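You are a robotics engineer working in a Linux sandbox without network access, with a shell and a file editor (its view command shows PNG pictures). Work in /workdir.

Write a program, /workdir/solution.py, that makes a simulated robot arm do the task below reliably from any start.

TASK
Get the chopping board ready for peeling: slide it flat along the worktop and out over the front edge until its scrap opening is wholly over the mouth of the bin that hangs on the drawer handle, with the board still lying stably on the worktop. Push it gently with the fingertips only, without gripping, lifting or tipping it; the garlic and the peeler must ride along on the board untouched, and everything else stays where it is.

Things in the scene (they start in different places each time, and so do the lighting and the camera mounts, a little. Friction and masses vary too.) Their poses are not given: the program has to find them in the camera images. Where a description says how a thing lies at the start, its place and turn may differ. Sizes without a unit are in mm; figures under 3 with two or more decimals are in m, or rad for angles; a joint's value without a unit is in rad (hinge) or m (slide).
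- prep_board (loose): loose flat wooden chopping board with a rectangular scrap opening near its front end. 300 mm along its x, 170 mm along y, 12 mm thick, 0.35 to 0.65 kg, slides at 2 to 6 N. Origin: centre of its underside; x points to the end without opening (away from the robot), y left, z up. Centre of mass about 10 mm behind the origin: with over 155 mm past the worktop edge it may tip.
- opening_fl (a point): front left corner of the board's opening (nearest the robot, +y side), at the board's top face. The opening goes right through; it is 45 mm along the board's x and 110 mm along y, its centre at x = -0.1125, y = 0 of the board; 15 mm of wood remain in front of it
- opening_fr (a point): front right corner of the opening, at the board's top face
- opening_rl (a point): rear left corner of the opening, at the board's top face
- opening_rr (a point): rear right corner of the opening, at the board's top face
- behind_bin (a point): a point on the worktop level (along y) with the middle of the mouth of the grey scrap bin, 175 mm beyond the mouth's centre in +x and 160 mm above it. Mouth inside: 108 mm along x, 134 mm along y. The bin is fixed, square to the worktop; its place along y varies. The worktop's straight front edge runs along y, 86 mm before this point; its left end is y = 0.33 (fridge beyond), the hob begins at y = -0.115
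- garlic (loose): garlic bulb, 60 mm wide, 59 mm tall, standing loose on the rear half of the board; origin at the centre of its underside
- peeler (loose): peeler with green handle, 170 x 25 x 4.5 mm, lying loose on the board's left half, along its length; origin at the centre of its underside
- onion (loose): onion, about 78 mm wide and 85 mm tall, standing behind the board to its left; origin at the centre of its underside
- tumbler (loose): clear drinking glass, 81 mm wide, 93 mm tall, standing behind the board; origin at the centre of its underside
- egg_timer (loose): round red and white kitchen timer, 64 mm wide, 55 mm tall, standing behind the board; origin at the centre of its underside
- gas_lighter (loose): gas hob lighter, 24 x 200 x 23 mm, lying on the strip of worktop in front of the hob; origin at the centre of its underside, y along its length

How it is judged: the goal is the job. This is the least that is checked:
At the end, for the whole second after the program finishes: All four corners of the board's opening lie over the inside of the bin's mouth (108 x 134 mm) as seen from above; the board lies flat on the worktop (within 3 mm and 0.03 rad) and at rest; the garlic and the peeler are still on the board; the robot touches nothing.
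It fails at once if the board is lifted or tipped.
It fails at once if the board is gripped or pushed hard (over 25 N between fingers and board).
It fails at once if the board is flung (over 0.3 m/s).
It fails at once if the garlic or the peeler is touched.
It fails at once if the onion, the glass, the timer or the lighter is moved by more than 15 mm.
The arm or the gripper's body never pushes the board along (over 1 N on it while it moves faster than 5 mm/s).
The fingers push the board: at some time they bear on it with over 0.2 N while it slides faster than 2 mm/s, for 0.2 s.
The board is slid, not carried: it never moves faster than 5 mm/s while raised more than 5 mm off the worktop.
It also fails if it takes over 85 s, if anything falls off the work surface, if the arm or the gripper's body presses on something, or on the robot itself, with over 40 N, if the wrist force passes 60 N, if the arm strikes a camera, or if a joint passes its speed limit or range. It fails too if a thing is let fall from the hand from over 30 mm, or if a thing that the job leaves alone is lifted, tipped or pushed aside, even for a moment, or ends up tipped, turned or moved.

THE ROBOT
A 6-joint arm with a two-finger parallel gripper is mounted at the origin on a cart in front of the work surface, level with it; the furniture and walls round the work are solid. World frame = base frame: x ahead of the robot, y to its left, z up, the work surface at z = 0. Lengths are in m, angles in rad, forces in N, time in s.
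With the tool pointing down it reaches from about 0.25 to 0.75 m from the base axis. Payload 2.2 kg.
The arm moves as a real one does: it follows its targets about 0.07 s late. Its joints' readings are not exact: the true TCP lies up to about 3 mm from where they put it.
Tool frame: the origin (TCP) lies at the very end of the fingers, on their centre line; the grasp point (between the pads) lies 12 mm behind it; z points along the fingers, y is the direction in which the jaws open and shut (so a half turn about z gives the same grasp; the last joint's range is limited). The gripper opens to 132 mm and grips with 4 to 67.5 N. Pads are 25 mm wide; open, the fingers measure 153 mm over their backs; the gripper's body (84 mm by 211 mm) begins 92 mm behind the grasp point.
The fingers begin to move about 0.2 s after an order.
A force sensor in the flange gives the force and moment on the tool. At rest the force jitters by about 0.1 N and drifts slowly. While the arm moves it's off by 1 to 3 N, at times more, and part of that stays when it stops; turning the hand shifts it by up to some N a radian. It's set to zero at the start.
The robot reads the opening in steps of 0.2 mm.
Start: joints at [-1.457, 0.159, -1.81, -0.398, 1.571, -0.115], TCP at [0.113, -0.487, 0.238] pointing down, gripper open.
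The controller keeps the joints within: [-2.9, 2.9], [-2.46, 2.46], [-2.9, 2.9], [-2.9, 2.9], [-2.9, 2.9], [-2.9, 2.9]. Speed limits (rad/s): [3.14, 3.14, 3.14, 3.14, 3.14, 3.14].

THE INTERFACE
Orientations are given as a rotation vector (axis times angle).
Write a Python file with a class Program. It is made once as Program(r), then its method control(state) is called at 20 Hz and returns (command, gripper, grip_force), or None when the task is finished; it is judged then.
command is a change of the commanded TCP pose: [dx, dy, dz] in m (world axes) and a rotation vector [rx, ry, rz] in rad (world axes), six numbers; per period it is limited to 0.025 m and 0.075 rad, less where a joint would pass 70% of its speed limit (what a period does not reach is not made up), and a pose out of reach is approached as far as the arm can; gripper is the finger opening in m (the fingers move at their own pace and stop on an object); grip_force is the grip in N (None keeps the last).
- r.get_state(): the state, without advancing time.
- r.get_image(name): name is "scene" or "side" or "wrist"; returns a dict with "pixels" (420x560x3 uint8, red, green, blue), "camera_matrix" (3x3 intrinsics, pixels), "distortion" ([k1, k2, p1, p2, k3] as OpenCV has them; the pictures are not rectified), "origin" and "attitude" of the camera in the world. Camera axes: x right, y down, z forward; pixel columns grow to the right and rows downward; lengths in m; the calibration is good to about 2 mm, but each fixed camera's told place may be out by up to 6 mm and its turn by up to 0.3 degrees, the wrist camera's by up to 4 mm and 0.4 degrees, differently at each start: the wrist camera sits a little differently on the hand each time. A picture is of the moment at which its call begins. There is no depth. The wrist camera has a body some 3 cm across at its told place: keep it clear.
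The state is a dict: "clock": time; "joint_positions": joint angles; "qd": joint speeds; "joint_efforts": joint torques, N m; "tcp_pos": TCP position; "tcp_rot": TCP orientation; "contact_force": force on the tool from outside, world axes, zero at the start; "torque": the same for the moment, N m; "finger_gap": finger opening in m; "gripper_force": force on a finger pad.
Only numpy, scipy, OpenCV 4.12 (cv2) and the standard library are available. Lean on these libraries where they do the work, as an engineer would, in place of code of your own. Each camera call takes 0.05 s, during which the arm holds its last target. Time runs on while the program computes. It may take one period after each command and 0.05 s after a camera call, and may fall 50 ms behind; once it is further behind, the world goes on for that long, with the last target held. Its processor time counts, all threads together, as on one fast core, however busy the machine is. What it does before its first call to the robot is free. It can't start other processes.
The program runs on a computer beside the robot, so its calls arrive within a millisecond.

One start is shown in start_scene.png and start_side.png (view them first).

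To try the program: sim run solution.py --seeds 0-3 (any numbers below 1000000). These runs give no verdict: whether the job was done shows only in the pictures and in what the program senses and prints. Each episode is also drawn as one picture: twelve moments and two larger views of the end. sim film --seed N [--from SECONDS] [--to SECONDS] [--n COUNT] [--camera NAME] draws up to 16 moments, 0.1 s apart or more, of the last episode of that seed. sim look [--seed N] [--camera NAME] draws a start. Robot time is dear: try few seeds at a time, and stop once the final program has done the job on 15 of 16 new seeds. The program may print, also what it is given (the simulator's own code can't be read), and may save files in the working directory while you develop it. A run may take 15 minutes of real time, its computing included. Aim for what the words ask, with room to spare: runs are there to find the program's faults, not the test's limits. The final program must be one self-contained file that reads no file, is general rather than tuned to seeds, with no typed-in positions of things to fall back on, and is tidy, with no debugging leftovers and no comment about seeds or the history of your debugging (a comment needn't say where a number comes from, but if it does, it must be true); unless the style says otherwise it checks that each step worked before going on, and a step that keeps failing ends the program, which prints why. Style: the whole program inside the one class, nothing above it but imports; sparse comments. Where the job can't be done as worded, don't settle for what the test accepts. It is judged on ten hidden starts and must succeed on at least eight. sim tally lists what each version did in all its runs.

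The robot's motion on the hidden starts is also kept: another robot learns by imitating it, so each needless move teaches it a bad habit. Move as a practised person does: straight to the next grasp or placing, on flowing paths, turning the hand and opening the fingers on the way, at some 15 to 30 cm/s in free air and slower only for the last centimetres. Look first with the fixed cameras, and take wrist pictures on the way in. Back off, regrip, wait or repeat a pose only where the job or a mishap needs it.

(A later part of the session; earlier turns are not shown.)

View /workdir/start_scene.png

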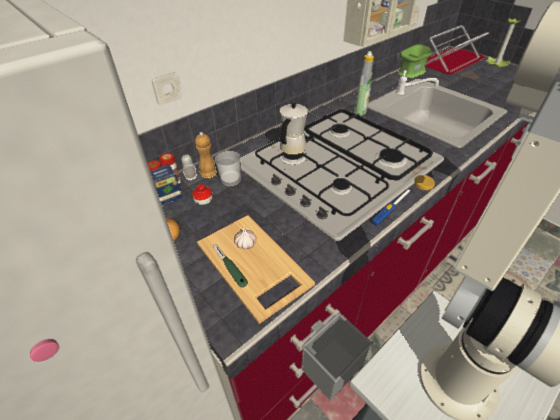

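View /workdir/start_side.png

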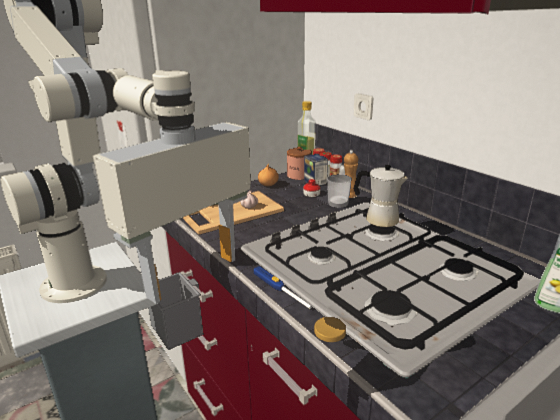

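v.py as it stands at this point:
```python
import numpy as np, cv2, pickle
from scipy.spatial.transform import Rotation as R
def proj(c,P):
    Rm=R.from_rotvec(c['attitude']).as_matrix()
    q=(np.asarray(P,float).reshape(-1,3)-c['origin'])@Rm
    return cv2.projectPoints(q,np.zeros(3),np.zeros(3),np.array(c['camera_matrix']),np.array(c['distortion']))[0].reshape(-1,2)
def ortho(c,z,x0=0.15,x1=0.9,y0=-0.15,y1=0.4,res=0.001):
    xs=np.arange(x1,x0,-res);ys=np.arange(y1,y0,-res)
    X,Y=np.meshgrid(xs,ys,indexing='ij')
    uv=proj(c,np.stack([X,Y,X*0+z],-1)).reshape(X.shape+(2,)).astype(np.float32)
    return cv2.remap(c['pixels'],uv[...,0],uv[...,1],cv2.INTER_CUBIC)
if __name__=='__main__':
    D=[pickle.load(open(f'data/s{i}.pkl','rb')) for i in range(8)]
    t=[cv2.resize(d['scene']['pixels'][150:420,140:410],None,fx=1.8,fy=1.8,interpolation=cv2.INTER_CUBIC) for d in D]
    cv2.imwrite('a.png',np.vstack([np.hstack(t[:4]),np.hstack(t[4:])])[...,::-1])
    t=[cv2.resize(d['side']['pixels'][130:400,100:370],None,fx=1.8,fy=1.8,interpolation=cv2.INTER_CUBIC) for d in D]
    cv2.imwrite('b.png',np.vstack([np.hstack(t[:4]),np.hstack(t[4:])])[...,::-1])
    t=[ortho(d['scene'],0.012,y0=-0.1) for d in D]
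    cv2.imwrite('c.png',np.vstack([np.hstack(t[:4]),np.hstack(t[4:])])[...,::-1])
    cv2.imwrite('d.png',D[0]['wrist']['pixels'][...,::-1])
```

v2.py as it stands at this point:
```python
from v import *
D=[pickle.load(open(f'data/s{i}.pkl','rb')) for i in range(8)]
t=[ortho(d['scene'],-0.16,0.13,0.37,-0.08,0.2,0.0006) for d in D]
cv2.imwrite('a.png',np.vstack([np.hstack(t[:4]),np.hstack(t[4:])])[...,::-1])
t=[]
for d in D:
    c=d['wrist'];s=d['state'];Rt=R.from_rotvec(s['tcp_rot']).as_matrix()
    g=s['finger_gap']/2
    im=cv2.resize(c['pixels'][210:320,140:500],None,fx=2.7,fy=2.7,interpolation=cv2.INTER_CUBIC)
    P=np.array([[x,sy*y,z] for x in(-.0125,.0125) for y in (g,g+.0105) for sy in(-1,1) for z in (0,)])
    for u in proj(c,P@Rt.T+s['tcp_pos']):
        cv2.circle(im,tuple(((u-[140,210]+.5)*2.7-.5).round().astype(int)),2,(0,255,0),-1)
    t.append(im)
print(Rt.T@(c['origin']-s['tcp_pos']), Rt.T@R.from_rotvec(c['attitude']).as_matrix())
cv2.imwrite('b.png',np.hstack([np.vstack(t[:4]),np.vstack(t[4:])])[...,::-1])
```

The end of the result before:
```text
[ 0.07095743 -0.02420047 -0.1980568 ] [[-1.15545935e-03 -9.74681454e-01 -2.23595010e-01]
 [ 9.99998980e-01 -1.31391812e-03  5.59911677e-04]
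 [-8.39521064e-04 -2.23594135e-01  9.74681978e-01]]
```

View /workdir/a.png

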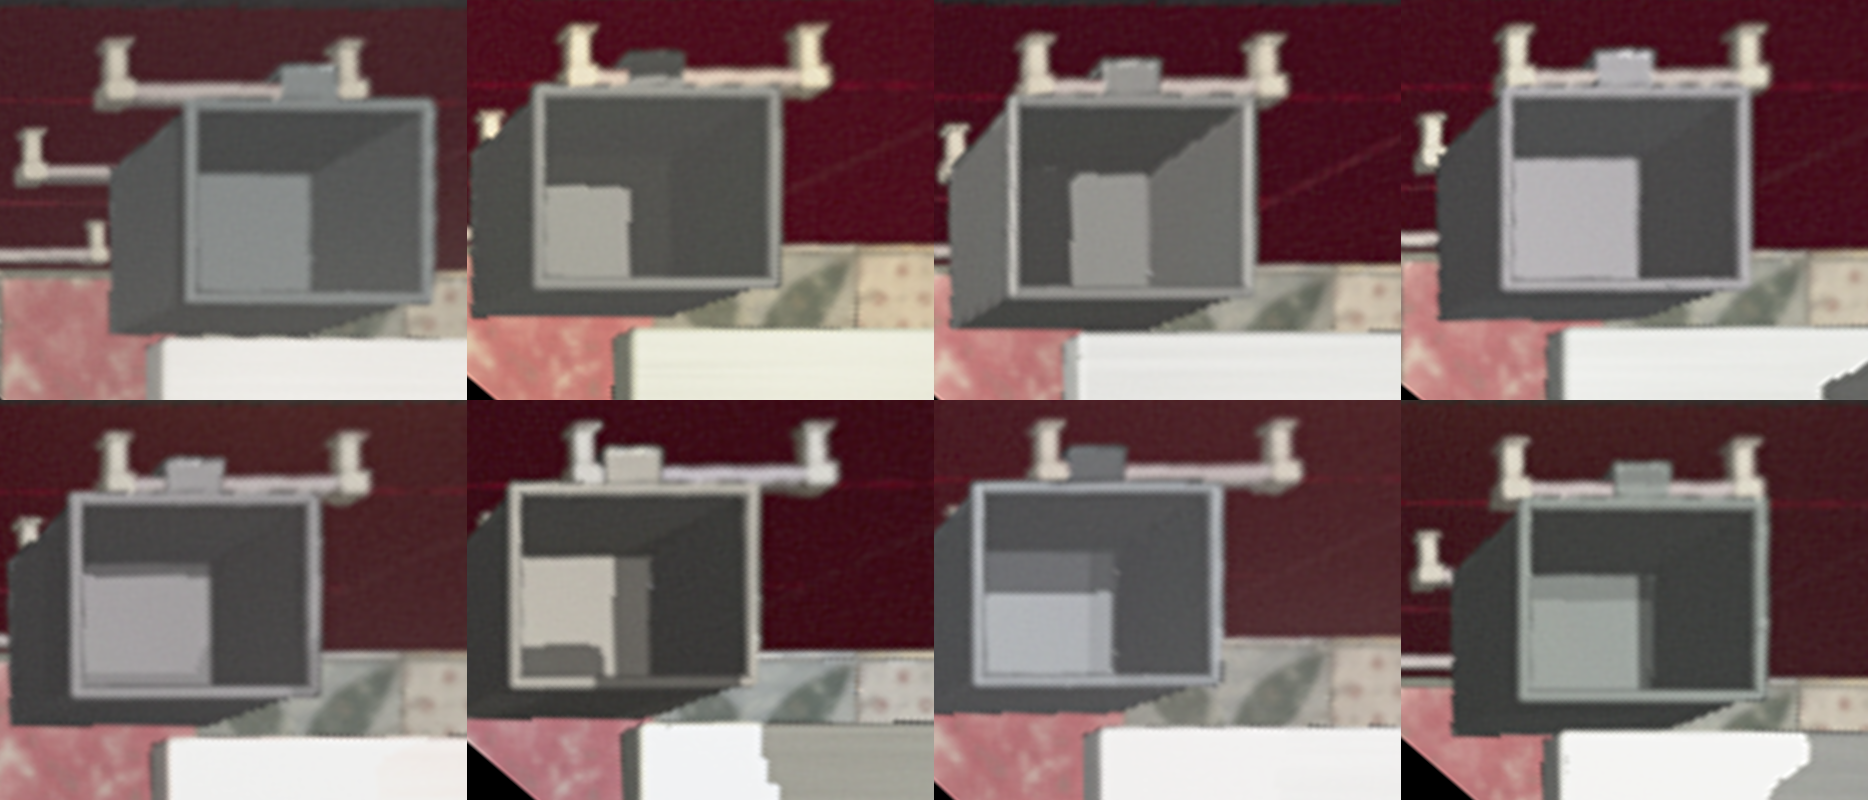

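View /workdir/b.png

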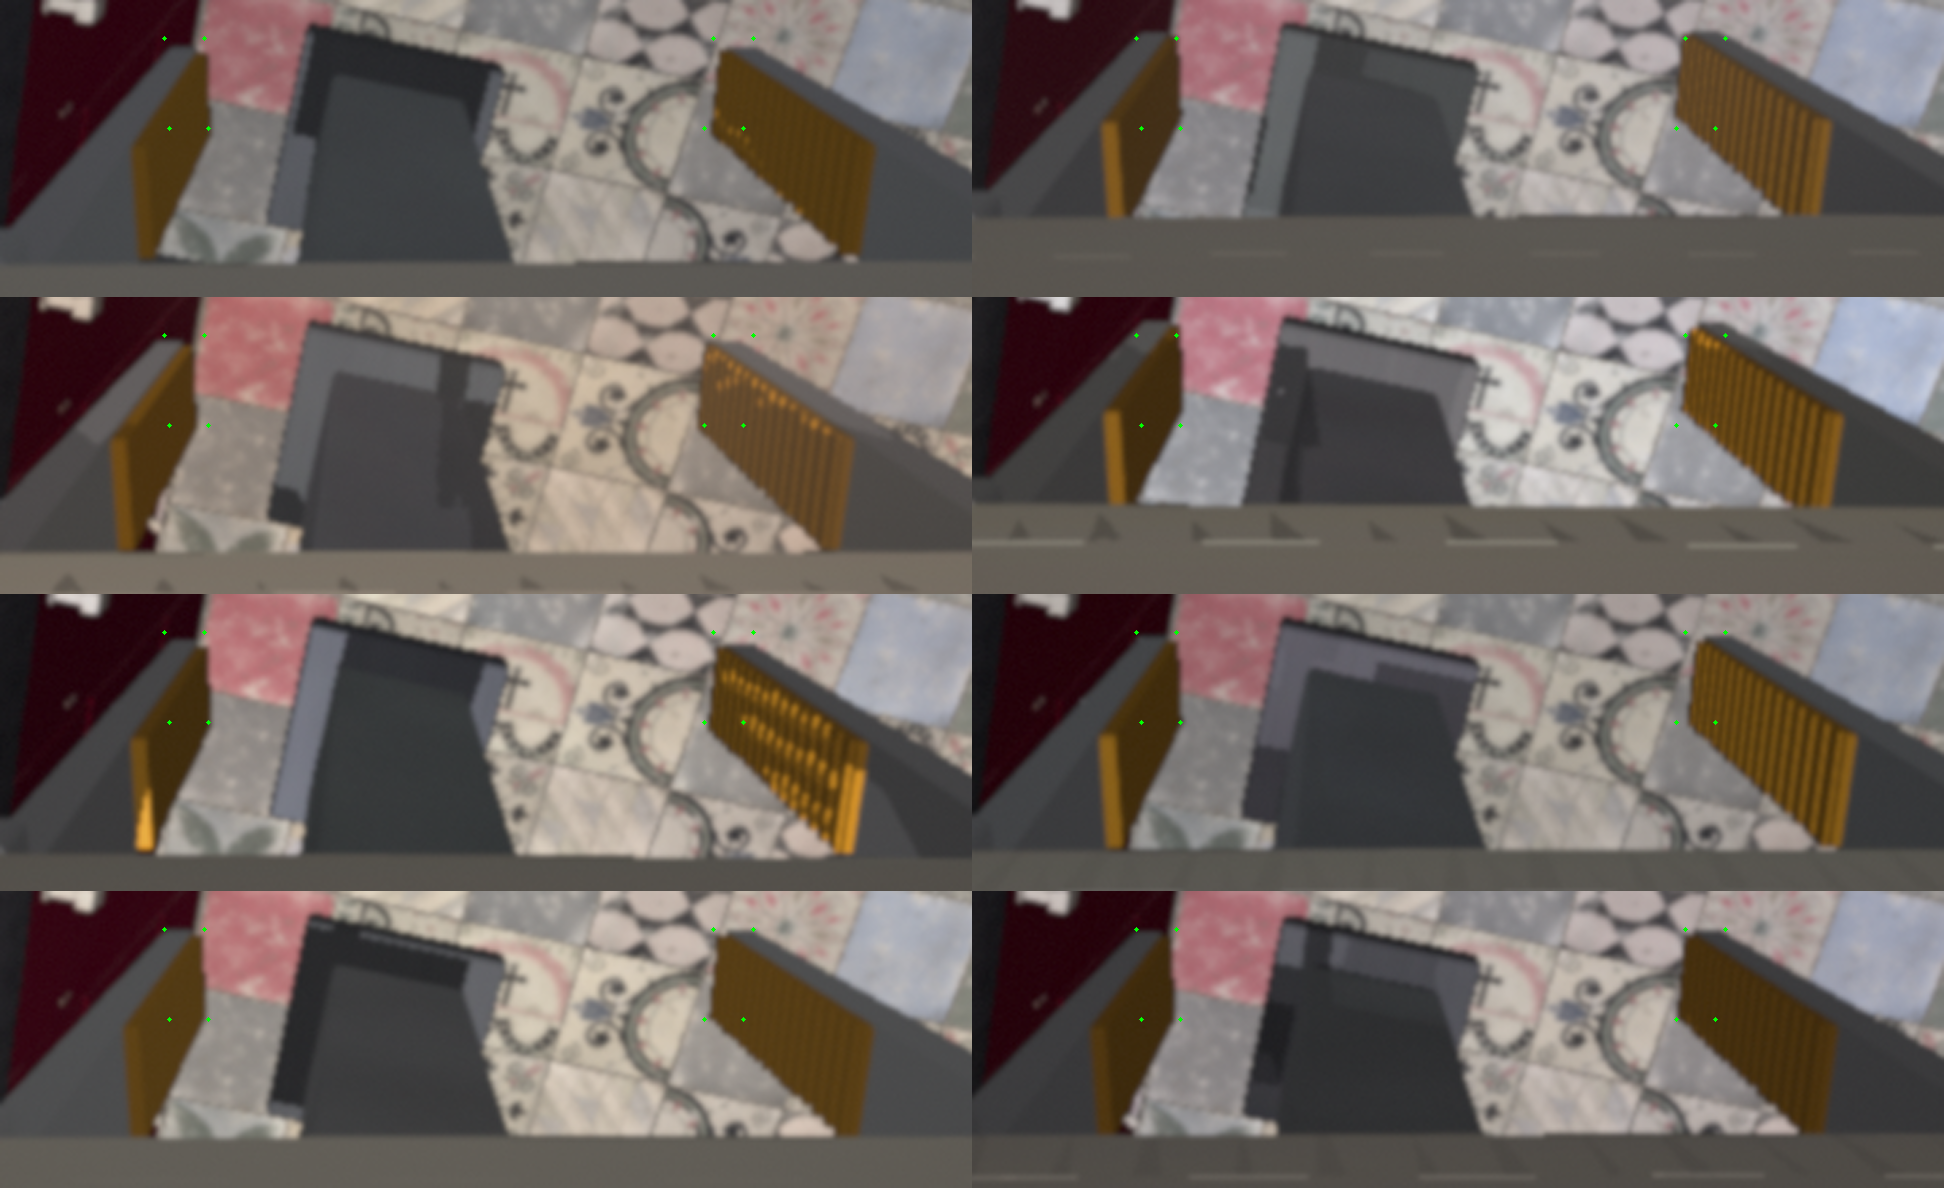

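```bash
cd /workdir; cat > planar.py <<'E'
import numpy as np,sys
def rot(a,v): c,s=np.cos(a),np.sin(a); return np.stack([c*v[...,0]-s*v[...,1],s*v[...,0]+c*v[...,1]],-1)
def comp(A,B): return np.c_[A[:,:2]+rot(A[:,2],B[:,:2]),A[:,2]+B[:,2]]
def rel(A,B): return np.c_[rot(-A[:,2],B[:,:2]-A[:,:2]),B[:,2]-A[:,2]]
def run(ff,thr=0.047,gain=1.0,N=400,W=0.048,per=0.25,curve=0.0):
    g=np.random.default_rng(0)
    B=np.c_[g.uniform(.11,.2,N),g.uniform(.03,.17,N)-g.uniform(.01,.11,N),g.uniform(-.22,.22,N)]
    B[:,1]*=g.choice([-1,1],N)
    B0=B.copy(); m=g.uniform(.45,.7,N); mu=g.uniform(.45,.9,N); mf=g.uniform(.5,1.1,N)
    r=np.array([.1225,0]); X=np.c_[B[:,:2]+rot(B[:,2],np.tile(r,(N,1))),B[:,2]]; V=X*0; I=m*.0095
    sp=np.array([[x,y] for x in(-.16,-.06,.04,.14) for y in(-.085,.085)])
    fc=np.array([[x,y] for x in(-.0125,.0125) for y in(-W,W)])
    H=B+np.c_[g.uniform(-.002,.002,(N,2)),np.zeros(N)]; O=rel(B,H); Hc=H.copy()
    d=rel(B0*[1,1,.5],B0*0)[:,:2]; dth=-B0[:,2]; dc=d+np.c_[0*dth,.1225*dth]
    lever=(0.0095*dth+.135*dc[:,1])/np.abs(dc[:,0])
    a=np.where(np.abs(lever)>thr,np.sign(lever),0)*ff
    Ot=np.c_[-.01*(1-np.abs(a)),0*a,.01/W*a]
    T=3.0;dt=5e-4;peak=np.zeros(N);fs=peak*0;nxt=.8;an=np.zeros((N,4,2));sa=np.zeros((N,8,2));trav=0*peak
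    for k in range(int(4.2/dt)):
        t=k*dt
        B=np.c_[X[:,:2]-rot(X[:,2],np.tile(r,(N,1))),X[:,2]]
        if k%100==0:
            u=np.clip((t-.3)/T,0,1);s=(1-np.cos(np.pi*u))/2
            D=B0*(1-s); D[:,1]=B0[:,1]*(1-s)*(1-curve*s)
            if t>=nxt and t<T+.2:
                nxt+=per; Om=rel(B,H); Ot=Om.copy()
                if gain>1:
                    u=np.clip((t-.3-.07)/T,0,1);e=B0[:,2]*(1+np.cos(np.pi*u))/2-B[:,2]
                    lo=np.where(Om[:,2]>.02,0,np.where(Om[:,2]<-.02,-.01/W,Om[:,2])); hi=np.where(Om[:,2]<-.02,0,np.where(Om[:,2]>.02,.01/W,Om[:,2]))
                    new=np.clip(Om[:,2]+(gain-1)*e,np.minimum(-.01/W,Om[:,2]),np.maximum(.01/W,Om[:,2]))
                    Ot[:,2]=new; Ot[:,0]+=W*(np.abs(new)-np.abs(Om[:,2]))
            dO=np.clip(.3*(Ot-O),-np.array([.0015,.0015,.025]),[.0015,.0015,.025]);O+=dO;trav+=abs(dO[:,2])
            Hc=comp(D,O)
        Hv=(Hc-H)/.06;H=H+Hv*dt
        pw=H[:,None,:2]+rot(H[:,2:3],fc[None]); pl=rot(-B[:,2:3],pw-B[:,None,:2])
        pen=np.sign(pl)*np.maximum(np.abs(pl)-[.0225,.055],0); fn=pen*1e4
        if k==0: pp=pl
        fn+=(pen!=0)*np.clip((pl-pp)/dt*15,-abs(fn),abs(fn))
        an+=(pl-pp)*1e4; lim=mf[:,None,None]*abs(fn[...,::-1]); an=np.clip(an,-lim,lim); pp=pl
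        f=fn+an; arm=pl-r
        F=rot(B[:,2],f.sum(1)); Tq=(arm[...,0]*f[...,1]-arm[...,1]*f[...,0]).sum(1)
        sw=rot(X[:,2:3],sp[None]); edge=.0805-X[:,None,0]
        sw[...,0]=np.maximum(sw[...,0],edge)
        xm=sw[...,0].mean(1,keepdims=True); w=np.maximum(1-xm*(sw[...,0]-xm)/sw[...,0].var(1,keepdims=True),0); w/=w.sum(1,keepdims=True)
        v=V[:,None,:2]+V[:,None,2:]*np.stack([-sw[...,1],sw[...,0]],-1)
        ft=-(w*(mu*m*9.81)[:,None])[...,None]*v/np.sqrt((v**2).sum(-1,keepdims=True)+.004**2)
        F+=ft.sum(1);Tq+=(sw[...,0]*ft[...,1]-sw[...,1]*ft[...,0]).sum(1)
        V+=dt*np.c_[F/m[:,None],Tq/I];X+=V*dt
        fs+=(np.linalg.norm(f,axis=-1).sum(1)-fs)*dt/.03;peak=np.maximum(peak,fs)
    q=lambda x:np.round(np.percentile(np.abs(x),[50,90,99,100]),3)
    print(ff,thr,gain,curve,'x',q(B[:,0]*1e3),'y',q(B[:,1]*1e3),'yaw',q(B[:,2]),'F',q(peak),'trav',q(trav),flush=True)
if __name__=='__main__':
    from multiprocessing import Pool
    Pool(4).starmap(run,[(0,.047,1),(1,.047,1),(1,.04,1),(1,.06,1),(1,.047,2),(1,.047,3),(0,.047,3),(1,.06,2)])
E
time python3 planar.py
```

```text
1 0.06 1 0.0 x [0.178 0.54  1.877 2.122] y [0.074 0.202 0.734 0.789] yaw [0.002 0.008 0.036 0.04 ] F [ 5.642 10.201 14.036 14.857] trav [0.021 0.227 0.231 0.235]
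1 0.04 1 0.0 x [0.169 0.319 0.656 1.514] y [0.064 0.149 0.581 1.022] yaw [0.002 0.006 0.019 0.037] F [ 5.894  9.859 13.903 14.857] trav [0.026 0.229 0.266 0.317]
0 0.047 1 0.0 x [0.172 0.701 1.877 2.122] y [0.081 0.208 0.734 0.789] yaw [0.002 0.01  0.036 0.04 ] F [ 5.759 13.297 17.495 19.477] trav [0.021 0.225 0.229 0.231]
1 0.047 1 0.0 x [0.17  0.337 1.23  2.122] y [0.063 0.144 0.539 0.789] yaw [0.002 0.006 0.021 0.04 ] F [ 5.808  9.859 13.903 14.857] trav [0.021 0.227 0.24  0.266]
1 0.047 3 0.0 x [0.169 0.341 0.596 0.754] y [0.058 0.132 0.593 0.98 ] yaw [0.002 0.006 0.01  0.015] F [ 5.843  9.976 13.903 14.857] trav [0.085 0.231 0.266 0.368]
0 0.047 3 0.0 x [0.165 0.355 0.71  0.889] y [0.065 0.15  0.646 0.86 ] yaw [0.002 0.005 0.011 0.015] F [ 6.04  12.406 16.736 19.275] trav [0.085 0.227 0.231 0.237]
1 0.047 2 0.0 x [0.172 0.352 0.731 1.092] y [0.061 0.132 0.659 1.01 ] yaw [0.001 0.006 0.015 0.02 ] F [ 5.811  9.981 13.903 14.857] trav [0.042 0.228 0.257 0.318]
1 0.06 2 0.0 x [0.175 0.398 1.004 1.271] y [0.067 0.158 0.659 1.01 ] yaw [0.001 0.006 0.018 0.023] F [ 5.802 10.398 13.903 14.857] trav [0.042 0.228 0.236 0.247]

real	0m10.223s
user	0m39.927s
sys	0m0.098s
```

```bash
cd /workdir; cat > solution.py <<'E'
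import cv2
import numpy as np
from scipy.optimize import least_squares
from scipy.spatial.transform import Rotation


class Program:
    """Steers the board over the bin with two fingertips standing loose in its opening.

    Planar poses are (x, y, yaw); the board's pose is that of its opening's centre.
    Hand poses are (x, y, yaw, z), with the fingers pointing down.
    """

    class Failure(Exception):
        pass

    PERIOD = 0.05
    BOARD = np.array([0.300, 0.170])
    BOARD_TOP = 0.012
    OPENING = np.array([0.045, 0.110])
    OPENING_TO_CENTRE = 0.1125
    MOUTH = np.array([0.108, 0.134])
    MOUTH_Z = -0.160
    RIM = 0.007
    SETBACK = 0.010  # the opening stops this far short of the mouth's centre, well clear of tipping
    PAD_WIDTH = 0.025
    GAP = 0.075
    TIP_SPAN = GAP + 0.021
    TIP_Z = 0.0045
    CLEAR_Z = 0.08
    FORCE_LIMIT = 12.0
    TRIES = 3

    def __init__(self, r):
        self.r = r
        self.state = None
        self.camera_shift = np.zeros(3)
        self.job = self._job()

    def control(self, state):
        self.state = state
        try:
            return next(self.job, None)
        except self.Failure as why:
            print(f"Stopped: {why}")
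            return None

    # The job

    def _job(self):
        self.sent_pos = np.array(self.state["tcp_pos"])
        self.sent_rot = Rotation.from_rotvec(self.state["tcp_rot"])
        self.board, bin_centre = self._survey()
        board_to_bin = bin_centre - self.board[:2]
        self._calibrate_wrist()

        yield from self._enter()
        # Only the scene camera's difference is kept, so its mounting error drops out.
        self.mouth = self.board[:2] + board_to_bin
        goal = np.array([self.mouth[0] + self.SETBACK, self.mouth[1], 0.0])
        try:
            for _ in range(self.TRIES):
                yield from self._slide(goal)
                if self._margin() > 0.006:
                    break
        except self.Failure:
            yield from self._leave()
            raise
        yield from self._leave()

        if not any(self._look() for _ in range(self.TRIES)):
            raise self.Failure("the board cannot be seen for the final check")
        if self._margin() <= 0:
            raise self.Failure("the opening is not wholly over the bin")
        print(f"Done: the opening is over the bin with {1000 * self._margin():.0f} mm to spare")

    def _enter(self):
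        """Sweep down into the opening, refining its place with the wrist camera on the way."""
        for _ in range(self.TRIES):
            start, aim = self._sent(), self.board.copy()
            height = max(start[3], self.CLEAR_Z)

            def path(s):
                return self._bezier([start, np.r_[0.55 * start[:3] + 0.45 * aim, height],
                                     np.r_[aim, height], np.r_[aim, self.TIP_Z]], s)

            look_heights, seen, rest, landed = [0.14, 0.06], False, None, True
            for s in self._pace(path, speed=0.28, accel=0.6, brake=0.22):
                z = self.state["tcp_pos"][2]
                if look_heights and z < look_heights[0]:
                    look_heights.pop(0)
                    seen = self._look() or seen
                if z > 0.03 or rest is None:
                    rest = self.state["contact_force"][2]
                blocked = self.state["contact_force"][2] - rest > 0.6 * self.FORCE_LIMIT
                if blocked or not (seen or look_heights):
                    landed = False
                    break
                aim += 0.4 * (self.board - aim)
                yield self._command(path(s))
            if landed:
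                return
            yield from self._rise(self._sent()[:3])
        raise self.Failure("the fingertips cannot find their way into the opening")

    def _slide(self, goal):
        """Push the board straight to the goal, measuring the fingertips' play in the opening."""
        start = self.board.copy()
        play = self._relative(start, self._sent()[:3])
        wanted = self._bearing_pose(start, goal)
        rest = np.array(self.state["contact_force"])
        rate = np.array([0.0015, 0.0015, 0.025])
        next_look, misses = self.state["clock"] + 0.9, 0

        def path(s):
            return np.r_[start + s * (goal - start), self.TIP_Z]

        for s in self._pace(path, speed=0.10, accel=0.12, brake=0.10, delay=0.2):
            if np.linalg.norm(self.state["contact_force"] - rest) > self.FORCE_LIMIT:
                raise self.Failure("the board is blocked")
            if self.state["clock"] >= next_look:
                next_look = self.state["clock"] + 0.39
                if self._look(play):
                    wanted, misses = self._relative(self.board, self._hand()), 0
                else:
                    misses += 1
                    if misses == self.TRIES:
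                        raise self.Failure("the board does not follow the fingertips")
            play += np.clip(0.35 * (wanted - play), -rate, rate)
            self.board = path(s)[:3]
            yield self._command(np.r_[self._compose(self.board, play), self.TIP_Z])
        yield self._command(self._sent())
        if not any(self._look(play) for _ in range(self.TRIES)):
            raise self.Failure("the board cannot be seen after the push")

    def _bearing_pose(self, start, goal):
        """Hand pose in the opening at which the fingertips bear on the walls that drive this move."""
        slack = (self.OPENING[0] - self.PAD_WIDTH) / 2
        turn = goal[2] - start[2]
        along, across = self._turn(-(start[2] + turn / 2), goal[:2] - start[:2])
        across += self.OPENING_TO_CENTRE * turn
        # Moment of the sliding friction about the fingertips, against what one wall can supply.
        moment = (self.BOARD @ self.BOARD / 12) * turn + (self.OPENING_TO_CENTRE + 0.022) * across
        if abs(moment) < abs(along) * self.TIP_SPAN / 2:
            return np.array([np.sign(along) * slack, 0.0, 0.0])
        return np.array([0.0, 0.0, np.sign(moment) * 2 * slack / self.TIP_SPAN])

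    def _leave(self):
        """Ease off the walls of the opening and rise out of it."""
        here = self._sent()[:3]
        yield from self._rise(here + 0.6 * (self.board - here))

    def _rise(self, over):
        start = self._sent()

        def path(s):
            return self._bezier([start, np.r_[over, start[3]], np.r_[over, start[3] + 0.015],
                                 np.r_[over, self.CLEAR_Z]], s)

        for s in self._pace(path, speed=0.2, accel=0.25, brake=0.6):
            yield self._command(path(s))

    def _margin(self):
        """Least distance from a corner of the opening to the rim, negative outside the mouth."""
        corners = self._turn(self.board[2], self._corners(self.OPENING)) + self.board[:2]
        return np.min(self.MOUTH / 2 - np.abs(corners - self.mouth))

    # Motion

    def _pace(self, path, speed, accel, brake, delay=0.0):
        """Yield the path parameter for each period."""
        s = np.linspace(0, 1, 300)
        steps = np.linalg.norm(np.diff([path(u) for u in s], axis=0) * [1, 1, 0.1, 1], axis=1)
        done = np.cumsum(steps) - steps / 2
        v = np.minimum(speed, np.sqrt(2 * np.minimum(accel * done, brake * (steps.sum() - done))))
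        times = delay + np.r_[0, np.cumsum(steps / np.maximum(v, 1e-4))]
        for t in np.arange(0, times[-1], self.PERIOD):
            yield np.interp(t + self.PERIOD, times, s)

    def _command(self, hand):
        step = hand[[0, 1, 3]] - self.sent_pos
        down = Rotation.from_euler("xz", [np.pi, hand[2]])
        spin = (down * self.sent_rot.inv()).as_rotvec()
        step *= 0.024 / max(0.024, np.linalg.norm(step))
        spin *= 0.07 / max(0.07, np.linalg.norm(spin))
        self.sent_pos = self.sent_pos + step
        self.sent_rot = Rotation.from_rotvec(spin) * self.sent_rot
        return np.r_[step, spin], self.GAP, None

    def _sent(self):
        return np.r_[self.sent_pos[:2], self._yaw(self.sent_rot), self.sent_pos[2]]

    def _hand(self):
        return np.r_[self.state["tcp_pos"][:2], self._yaw(Rotation.from_rotvec(self.state["tcp_rot"]))]

    # Vision

    def _survey(self):
        for _ in range(self.TRIES):
            view = self.r.get_image("scene")
            board, bin_centre = self._find_board(view), self._find_bin(view)
            if board is not None and bin_centre is not None:
                return board, bin_centre
        raise self.Failure(f"the scene camera cannot find the {'board' if board is None else 'bin'}")

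    def _find_board(self, view):
        low, cell = np.array([0.2, -0.2]), 0.002
        plan = self._plan_view(view, self._yellowness(view), self.BOARD_TOP, low, (0.9, 0.35), cell)
        wood = (plan > 0.55 * np.percentile(plan, 96)).astype(np.uint8)
        wood = cv2.morphologyEx(wood, cv2.MORPH_OPEN, np.ones((3, 3), np.uint8))
        outlines = cv2.findContours(wood, cv2.RETR_EXTERNAL, cv2.CHAIN_APPROX_SIMPLE)[0]
        if not outlines:
            return None
        box = low + cell * cv2.boxPoints(cv2.minAreaRect(max(outlines, key=cv2.contourArea)))
        axis = max(box[1] - box[0], box[2] - box[1], key=np.linalg.norm)
        axis *= np.sign(axis[0]) / np.linalg.norm(axis)
        guess = np.r_[box.mean(axis=0) - self.OPENING_TO_CENTRE * axis, np.arctan2(axis[1], axis[0])]
        return self._fit_board(view, guess, reaches=(6, 3))

    def _find_bin(self, view):
        """Find the bin's rim as four light ridges in a plan view at the height of its mouth."""
        low, cell = np.array([0.05, -0.2]), 0.001
        grey = view["pixels"].min(axis=2).astype(np.float32)
        plan = self._plan_view(view, np.log(grey + 30), self.MOUTH_Z, low, (0.5, 0.35), cell)
        plan = cv2.GaussianBlur(plan, (0, 0), 1.0)
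        size = np.round((self.MOUTH + self.RIM) / cell).astype(int)
        rim = round(self.RIM / cell)
        sides = []
        for axis, across, along in ((1, size[0], (1, size[1])), (0, size[1], (size[0], 1))):
            ridge = plan - np.maximum(np.roll(plan, rim, axis), np.roll(plan, -rim, axis))
            ridge = cv2.blur(np.clip(ridge, 0, 0.5), along)
            sides += [np.roll(ridge, across // 2, axis), np.roll(ridge, across // 2 - across, axis)]
        score = np.mean(np.sqrt(np.maximum(sides, 0)), axis=0) ** 2
        _, best, _, (col, row) = cv2.minMaxLoc(score)
        if best < 0.07:
            return None
        return low + cell * (np.array([col, row]) + size % 2 / 2)

    def _calibrate_wrist(self):
        """Correct the wrist camera's told place from where it sees the finger pads."""
        view = self.r.get_image("wrist")
        tool = Rotation.from_rotvec(self.state["tcp_rot"])
        edges = []
        for y in np.array([-0.5, 0.5]) * self.state["finger_gap"]:
            w = 0.45 * self.PAD_WIDTH
            edges += [([-w, y, 0], [w, y, 0], [0, 0, 1]),
                      ([w, y, 0], [w, y, -0.03], [1, 0, 0]),
                      ([-w, y, 0], [-w, y, -0.03], [-1, 0, 0])]
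        samples = self._sample(edges, 0.002)
        chroma = 200 * self._yellowness(view) / (view["pixels"][..., 0] + np.float32(20))

        def place(shift, points):
            return tool.apply(points - shift) + self.state["tcp_pos"]

        shift, agree = self._fit_edges(view, chroma, samples, place, np.zeros(3), reaches=(9, 4))
        if agree.mean() > 0.5 and np.linalg.norm(shift) < 0.009:
            self.camera_shift = shift

    def _look(self, play=None):
        """Update the board's pose from a wrist picture; False if it was not recognised."""
        self.state = self.r.get_state()
        view = dict(self.r.get_image("wrist"))
        view["origin"] = view["origin"] + Rotation.from_rotvec(self.state["tcp_rot"]).apply(self.camera_shift)
        guess = self.board if play is None else self._compose(self._hand(), self._relative(play, np.zeros(3)))
        pose = self._fit_board(view, guess, reaches=(22, 8, 4))
        if pose is not None:
            self.board = pose
        return pose is not None

    def _fit_board(self, view, guess, reaches):
        """Fit the top edges of the board and its opening whose walls face away from the camera."""
        eye = self._relative(guess, np.r_[view["origin"][:2], 0])[:2]
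        edges = []
        for size, centre, sign in ((self.BOARD, self.OPENING_TO_CENTRE, 1), (self.OPENING, 0, -1)):
            corners = self._corners(size) + [centre, 0]
            for a, b in zip(corners, np.roll(corners, -1, axis=0)):
                out = sign * self._turn(-np.pi / 2, b - a) / np.linalg.norm(b - a)
                if out @ (eye - a) < 0:
                    edges.append((np.r_[a, self.BOARD_TOP], np.r_[b, self.BOARD_TOP], np.r_[out, 0]))
        samples = self._sample(edges, 0.005)

        def place(pose, points):
            return np.c_[self._turn(pose[2], points[:, :2]) + pose[:2], points[:, 2]]

        pose, agree = self._fit_edges(view, self._yellowness(view), samples, place, guess, reaches)
        ends, flanks = (np.abs(samples[2][agree, :2]) > 0.5).sum(axis=0)
        return pose if ends >= 10 and flanks >= 25 else None

    def _fit_edges(self, view, channel, samples, place, params, reaches):
        """Fit place(params, points) to where the channel falls off; also tell which samples agree."""
        points, tangents, outwards = samples
        for reach in reaches:
            at, ahead, outside = (self._project(view, place(params, points + 1e-3 * d))
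                                  for d in (0, tangents, outwards))
            normals = self._turn(np.pi / 2, ahead - at)
            normals *= (np.sign(np.sum(normals * (outside - at), axis=1))
                        / np.linalg.norm(normals, axis=1))[:, None]
            offsets = np.arange(-reach - 2, reach + 2.1, 0.25)
            grid = (at[:, None] + offsets[:, None] * normals[:, None]).astype(np.float32)
            profiles = cv2.remap(channel, grid[..., 0], grid[..., 1], cv2.INTER_LINEAR)
            profiles = cv2.blur(profiles, (5, 1))
            drop = profiles[:, 4:-12] - profiles[:, 12:-4]
            # The edge of a shadow has colour beyond it; the true outline has not.
            drop *= profiles[:, 16:] < 0.35 * profiles[:, :-16]
            in_view = np.all((grid > 0) & (grid < np.array(channel.shape[::-1]) - 1), axis=(1, 2))
            found = in_view & (drop.max(axis=1) > 10)
            if found.sum() < 10:
                return params, np.zeros(len(points), bool)
            hits = at + offsets[8 + drop.argmax(axis=1), None] * normals

            def misfit(p):
                return np.sum((self._project(view, place(p, points)) - hits) * normals, axis=1)

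            params = least_squares(lambda p: misfit(p)[found], params, loss="cauchy", f_scale=reach / 6,
                                   x_scale=0.01, ftol=1e-3, max_nfev=15).x
        return params, found & (np.abs(misfit(params)) < 1.5)

    @staticmethod
    def _sample(edges, spacing):
        """Points, tangents and outward normals along edges given as (from, to, outward)."""
        rows = []
        for a, b, out in np.array(edges, float):
            length = np.linalg.norm(b - a)
            tangent = (b - a) / length
            rows += [(a + d * tangent, tangent, out) for d in np.arange(spacing, length - spacing / 2, spacing)]
        return np.array(rows).transpose(1, 0, 2)

    @staticmethod
    def _yellowness(view):
        red, green, blue = cv2.split(view["pixels"])
        return cv2.subtract(cv2.min(red, green), blue).astype(np.float32)

    @staticmethod
    def _project(view, points):
        local = Rotation.from_rotvec(view["attitude"]).apply(points - view["origin"], inverse=True)
        return cv2.projectPoints(local, np.zeros(3), np.zeros(3), np.array(view["camera_matrix"]),
                                 np.array(view["distortion"]))[0][:, 0]

    @staticmethod
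    def _plan_view(view, channel, z, low, high, cell):
        """Resample a channel onto the level plane at height z: columns along x, rows along y."""
        to_world = np.c_[[cell, 0, 0], [0, cell, 0], np.r_[low, z] - view["origin"]]
        to_camera = Rotation.from_rotvec(view["attitude"]).as_matrix().T @ to_world
        size = tuple(int(n) for n in (high - low) / cell)
        maps = cv2.initUndistortRectifyMap(np.array(view["camera_matrix"]), np.array(view["distortion"]),
                                           np.linalg.inv(to_camera), np.eye(3), size, cv2.CV_32FC1)
        return cv2.remap(channel, *maps, cv2.INTER_LINEAR, borderMode=cv2.BORDER_REPLICATE)

    # Geometry

    @staticmethod
    def _bezier(points, s):
        return np.array([(1 - s) ** 3, 3 * s * (1 - s) ** 2, 3 * s ** 2 * (1 - s), s ** 3]) @ np.array(points)

    @staticmethod
    def _corners(size):
        return np.array([[-1, -1], [1, -1], [1, 1], [-1, 1]]) * size / 2

    @staticmethod
    def _yaw(rotation):
        x_axis = rotation.apply([1, 0, 0])
        return np.arctan2(x_axis[1], x_axis[0])

    @staticmethod
    def _turn(angle, vectors):
        c, s = np.cos(angle), np.sin(angle)
        return vectors @ np.array([[c, s], [-s, c]])

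    def _compose(self, frame, pose):
        return frame + np.r_[self._turn(frame[2], pose[:2]), pose[2]]

    def _relative(self, frame, pose):
        return np.r_[self._turn(-frame[2], pose[:2] - frame[:2]), pose[2] - frame[2]]
E
cat > t1.py <<'E'
from v import *
import time
from solution import Program
np.set_printoptions(precision=4,suppress=True)
class Rr:
    def __init__(s,d): s.d=d
    def get_image(s,n): return s.d[n]
t=[];t2=[]
for i in range(8):
    d=pickle.load(open(f'data/s{i}.pkl','rb'));p=Program(Rr(d));p.state=d['state']
    fe=p._fit_edges;log=[]
    def w(*a,**k):
        r=fe(*a,**k);log.append((a,r));return r
    p._fit_edges=w
    t0=time.process_time();b,n=p._survey();t1=time.process_time();p._calibrate_wrist()
    print(i,b,n,p.camera_shift*1e3,[round(l[1][1].mean(),2) for l in log],round(t1-t0,3),round(time.process_time()-t1,3))
    def draw(a,r,x0,y0,w_,h_,f):
        im=cv2.resize(a[0]['pixels'][y0:y0+h_,x0:x0+w_],None,fx=f,fy=f,interpolation=cv2.INTER_CUBIC)
        for u,g in zip(proj(a[0],a[3](r[0],a[2][0])),r[1]):
            cv2.circle(im,tuple(((u-[x0,y0]+.5)*f-.5).round().astype(int)),1,(0,255,0) if g else (255,0,0),-1)
        return im
    im=draw(*log[0],180,170,200,240,2.45)
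    c=p._corners(p.MOUTH)+n
    cv2.polylines(im,[((proj(d['scene'],np.c_[c,[-.16]*4])-[180,170]+.5)*2.45-.5).round().astype(int)],True,(0,255,255))
    t.append(im);t2.append(draw(*log[1],140,210,360,110,2.7))
cv2.imwrite('a.png',np.vstack([np.hstack(t[:4]),np.hstack(t[4:])])[...,::-1])
cv2.imwrite('b.png',np.hstack([np.vstack(t2[:4]),np.vstack(t2[4:])])[...,::-1])
E
OMP_NUM_THREADS=1 python3 t1.py
```

View /workdir/a.png

View /workdir/b.png

```text
0 [ 0.4468  0.066  -0.1818] [0.2495 0.0145] [ 0.3406 -0.7535  3.583 ] [np.float64(0.98), np.float64(0.86)] 0.042 0.007
1 [0.4301 0.0657 0.1766] [0.2585 0.0865] [-0.8541  3.0735  3.1869] [np.float64(0.99), np.float64(0.92)] 0.033 0.007
2 [ 0.3822  0.0838 -0.1788] [0.2525 0.0825] [ 0.9462 -0.334   2.9885] [np.float64(0.98), np.float64(0.83)] 0.025 0.006
3 [0.4046 0.0775 0.0883] [0.2575 0.0655] [-2.1079  0.3112  4.6534] [np.float64(0.99), np.float64(0.83)] 0.025 0.007
4 [ 0.4048  0.1132 -0.1467] [0.2525 0.0835] [-3.4029  0.4526  0.087 ] [np.float64(0.99), np.float64(0.95)] 0.025 0.006
5 [ 0.4454  0.1075 -0.2151] [0.2585 0.0995] [-4.8213 -0.5573  1.9696] [np.float64(1.0), np.float64(1.0)] 0.027 0.008
6 [ 0.4571  0.0362 -0.0358] [0.2595 0.1025] [-1.4449 -0.766   5.9135] [np.float64(0.98), np.float64(0.83)] 0.027 0.008
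7 [ 0.392   0.1605 -0.019 ] [0.2515 0.0545] [-2.019   1.2555  4.3912] [np.float64(1.0), np.float64(1.0)] 0.027 0.007
```

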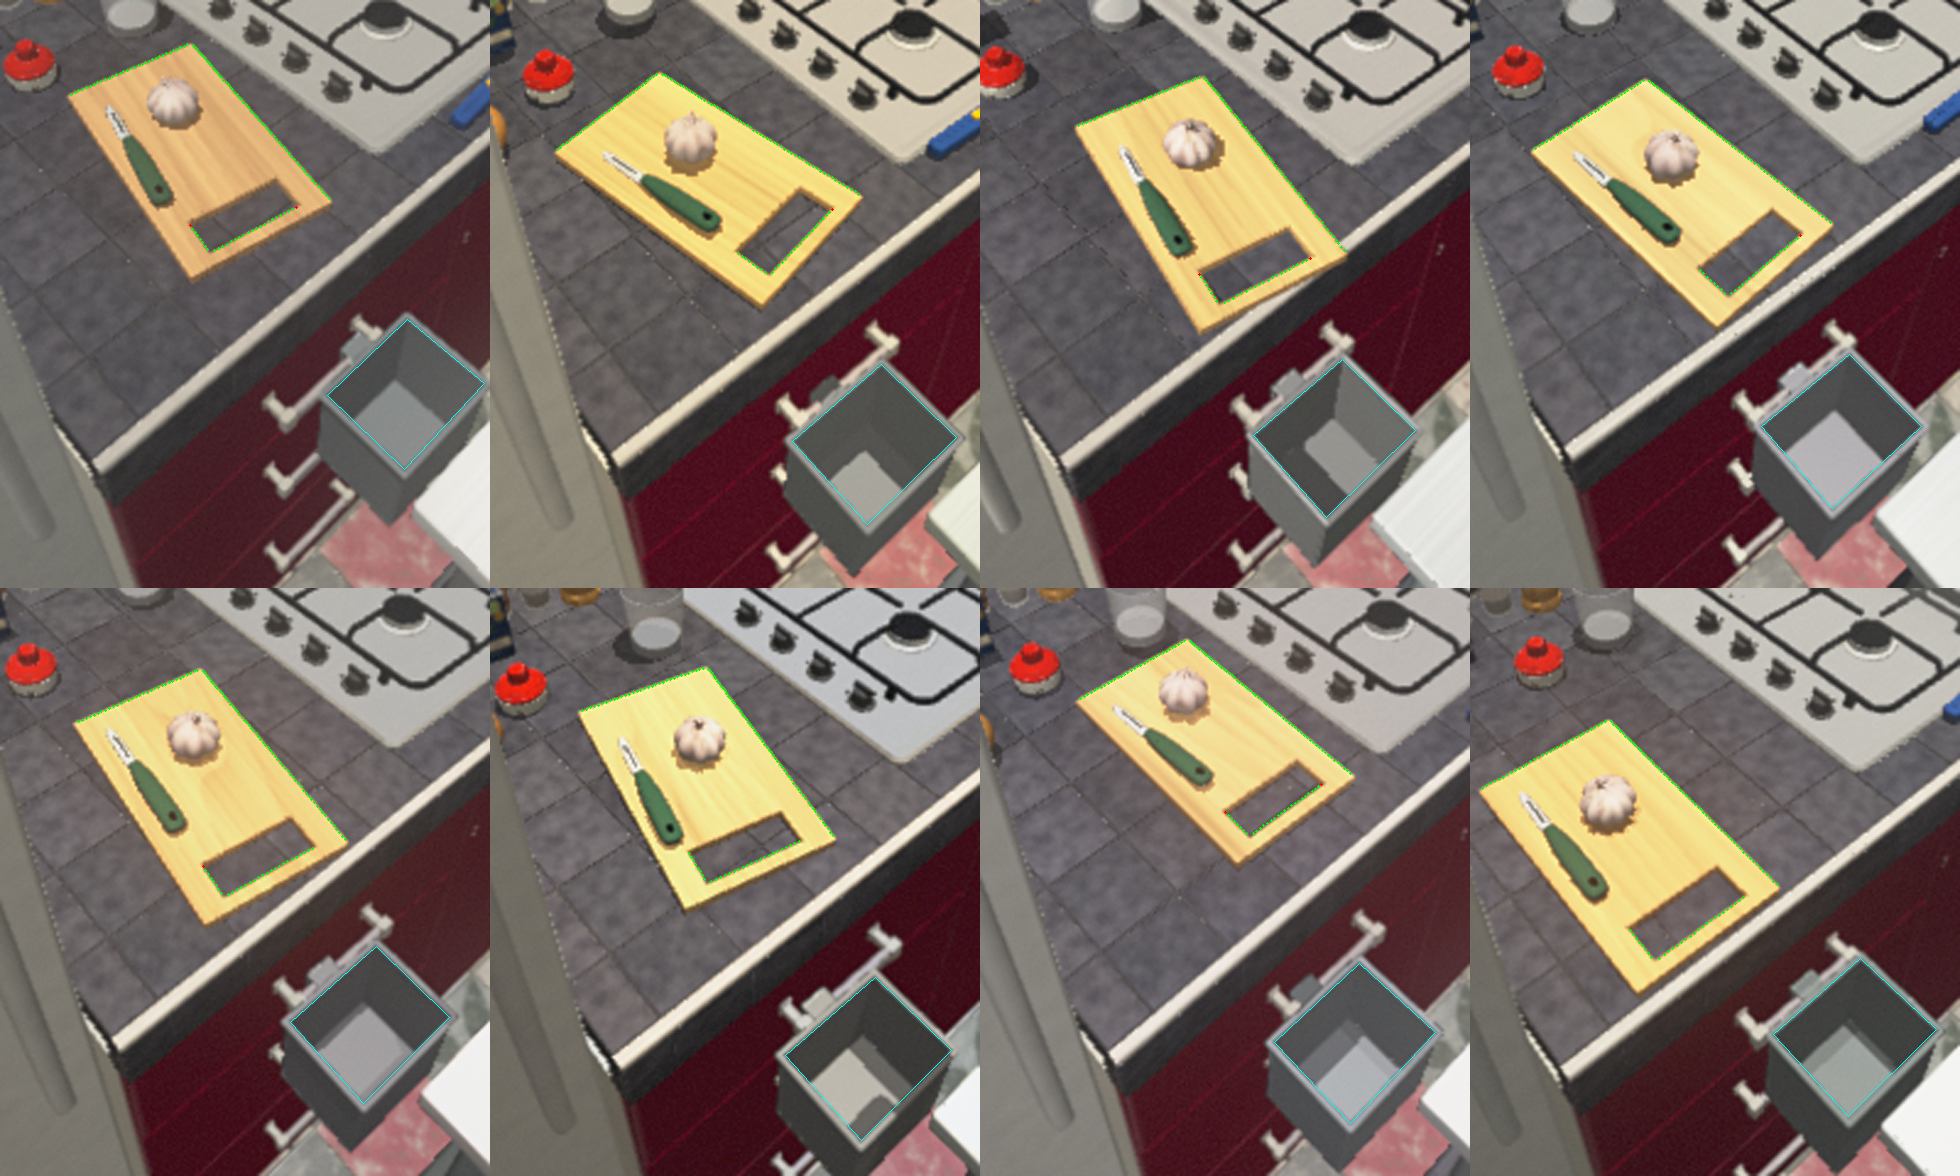

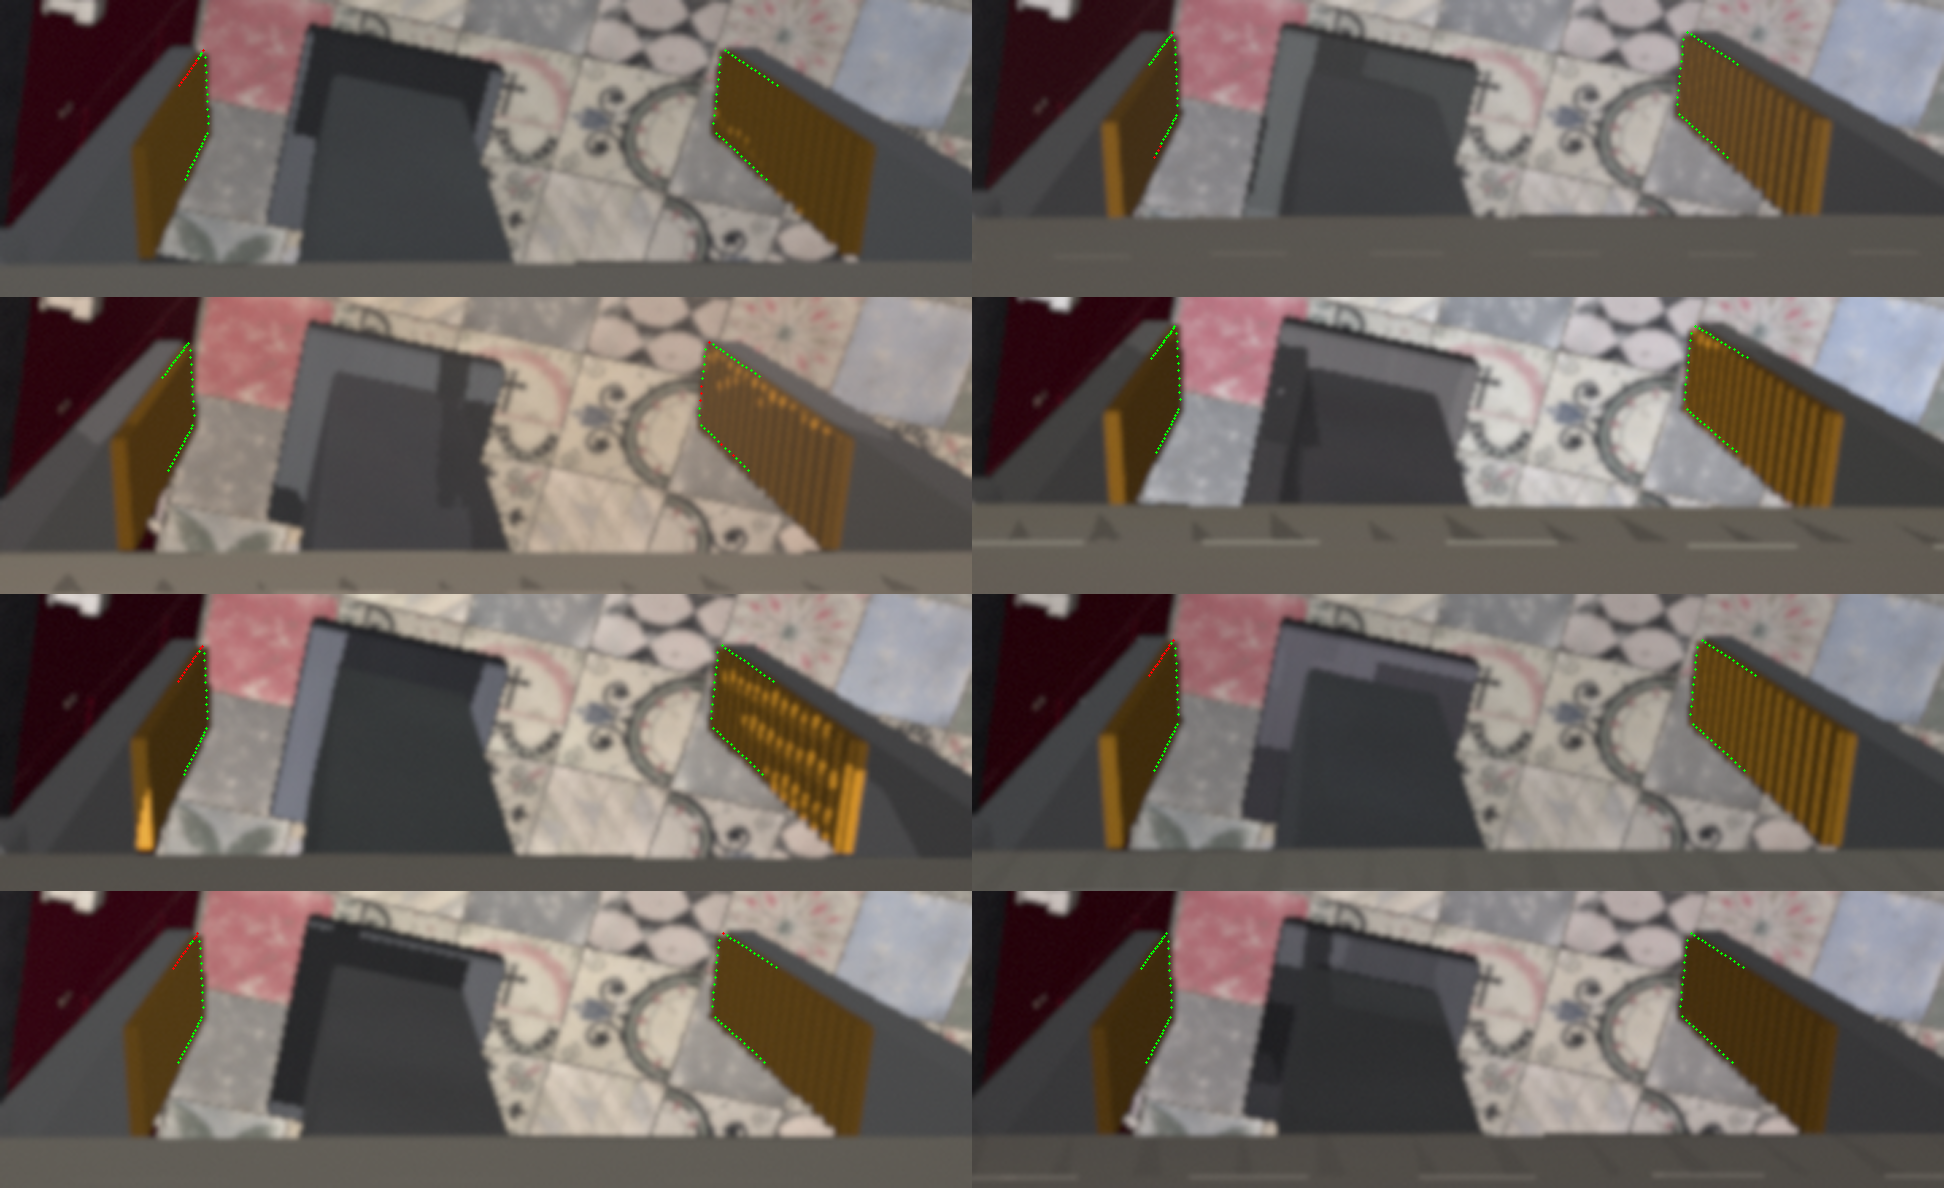

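```bash
cd /workdir; python3 - <<'E'
s=open('solution.py').read()
s=s.replace('''            w = 0.45 * self.PAD_WIDTH
            edges += [([-w, y, 0], [w, y, 0], [0, 0, 1]),
                      ([w, y, 0], [w, y, -0.03], [1, 0, 0]),
                      ([-w, y, 0], [-w, y, -0.03], [-1, 0, 0])]
''','''            edges += [([-half, y, end], [half, y, end], [0, 0, 1]),
                      ([half, y, end], [half, y, -0.03], [1, 0, 0]),
                      ([-half, y, end], [-half, y, -0.03], [-1, 0, 0])]
''').replace('''        edges = []
        for y in''','''        half, end, edges = 0.0115, -0.003, []  # the coloured face of a pad
        for y in''')
open('solution.py','w').write(s)
E
OMP_NUM_THREADS=1 python3 t1.py
cat > tail.py <<'E'


import pickle, time
_P = Program
class _R:
    def __init__(s, r): s.r=r; s.imgs=[]
    def get_state(s): return s.r.get_state()
    def get_image(s, n):
        st=s.r.get_state(); v=s.r.get_image(n); s.imgs.append((n,st,v)); return v
class Program(_P):
    def __init__(s, r):
        super().__init__(_R(r)); s.log=[]; s.fits=[]
    def _fit_edges(s, view, ch, samples, place, params, reaches):
        p,a=super()._fit_edges(view, ch, samples, place, params, reaches)
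        s.fits.append((len(s.r.imgs)-1,params,p,a,s._project(view,place(p,samples[0]))))
        return p,a
    def control(s, st):
        out=super().control(st)
        s.log.append((st,s._sent()))
        if out is None:
            s.r.get_image('scene'); s.r.get_image('side')
            k=int(abs(s.r.imgs[0][2]['origin'][0])*1e7)
            pickle.dump(dict(log=s.log,imgs=s.r.imgs,fits=s.fits,mouth=getattr(s,'mouth',None),shift=s.camera_shift,board=s.board),open(f'/workdir/data/r{k}.pkl','wb'))
            print('key',k,'start',s.fits[0][2].round(3),'end',s.board.round(4),'mouth',s.mouth.round(4))
        return out
E
cat solution.py tail.py > dev.py; sim run dev.py --seeds 3
```

```text
0 [ 0.4468  0.066  -0.1818] [0.2495 0.0145] [ 0.2256 -0.722   0.6048] [np.float64(0.98), np.float64(0.97)] 0.033 0.007
1 [0.4301 0.0657 0.1766] [0.2585 0.0865] [-0.526   3.1007  0.0488] [np.float64(0.99), np.float64(0.94)] 0.026 0.007
2 [ 0.3822  0.0838 -0.1788] [0.2525 0.0825] [ 0.9705 -0.2378  0.1134] [np.float64(0.98), np.float64(0.99)] 0.026 0.007
3 [0.4046 0.0775 0.0883] [0.2575 0.0655] [-2.0984  0.3366  1.6553] [np.float64(0.99), np.float64(0.94)] 0.027 0.008
4 [ 0.4048  0.1132 -0.1467] [0.2525 0.0835] [-3.1031  0.3571 -3.0388] [np.float64(0.99), np.float64(0.97)] 0.029 0.008
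5 [ 0.4454  0.1075 -0.2151] [0.2585 0.0995] [-4.7186 -0.4909 -0.8838] [np.float64(1.0), np.float64(1.0)] 0.031 0.009
6 [ 0.4571  0.0362 -0.0358] [0.2595 0.1025] [-1.6861 -0.7376  2.9691] [np.float64(0.98), np.float64(0.97)] 0.031 0.008
7 [ 0.392   0.1605 -0.019 ] [0.2515 0.0545] [-1.9888  1.2863  1.4503] [np.float64(1.0), np.float64(1.0)] 0.031 0.007
seed 3: ran (8.95 s)
  peaks (forces smoothed over 0.04 s; joint_speed as a share of its limit): {'wrist_N': 4.14, 'joint_speed': 0.48}
  printed:
    Done: the opening is over the bin with 8 mm to spare
    key 438846 start [0.405 0.078 0.088] end [ 0.2792  0.0675 -0.006 ] mouth [0.2562 0.0648]
seed 3 drawn, picture: /workdir/pics/film_9_3.png
1 run
```

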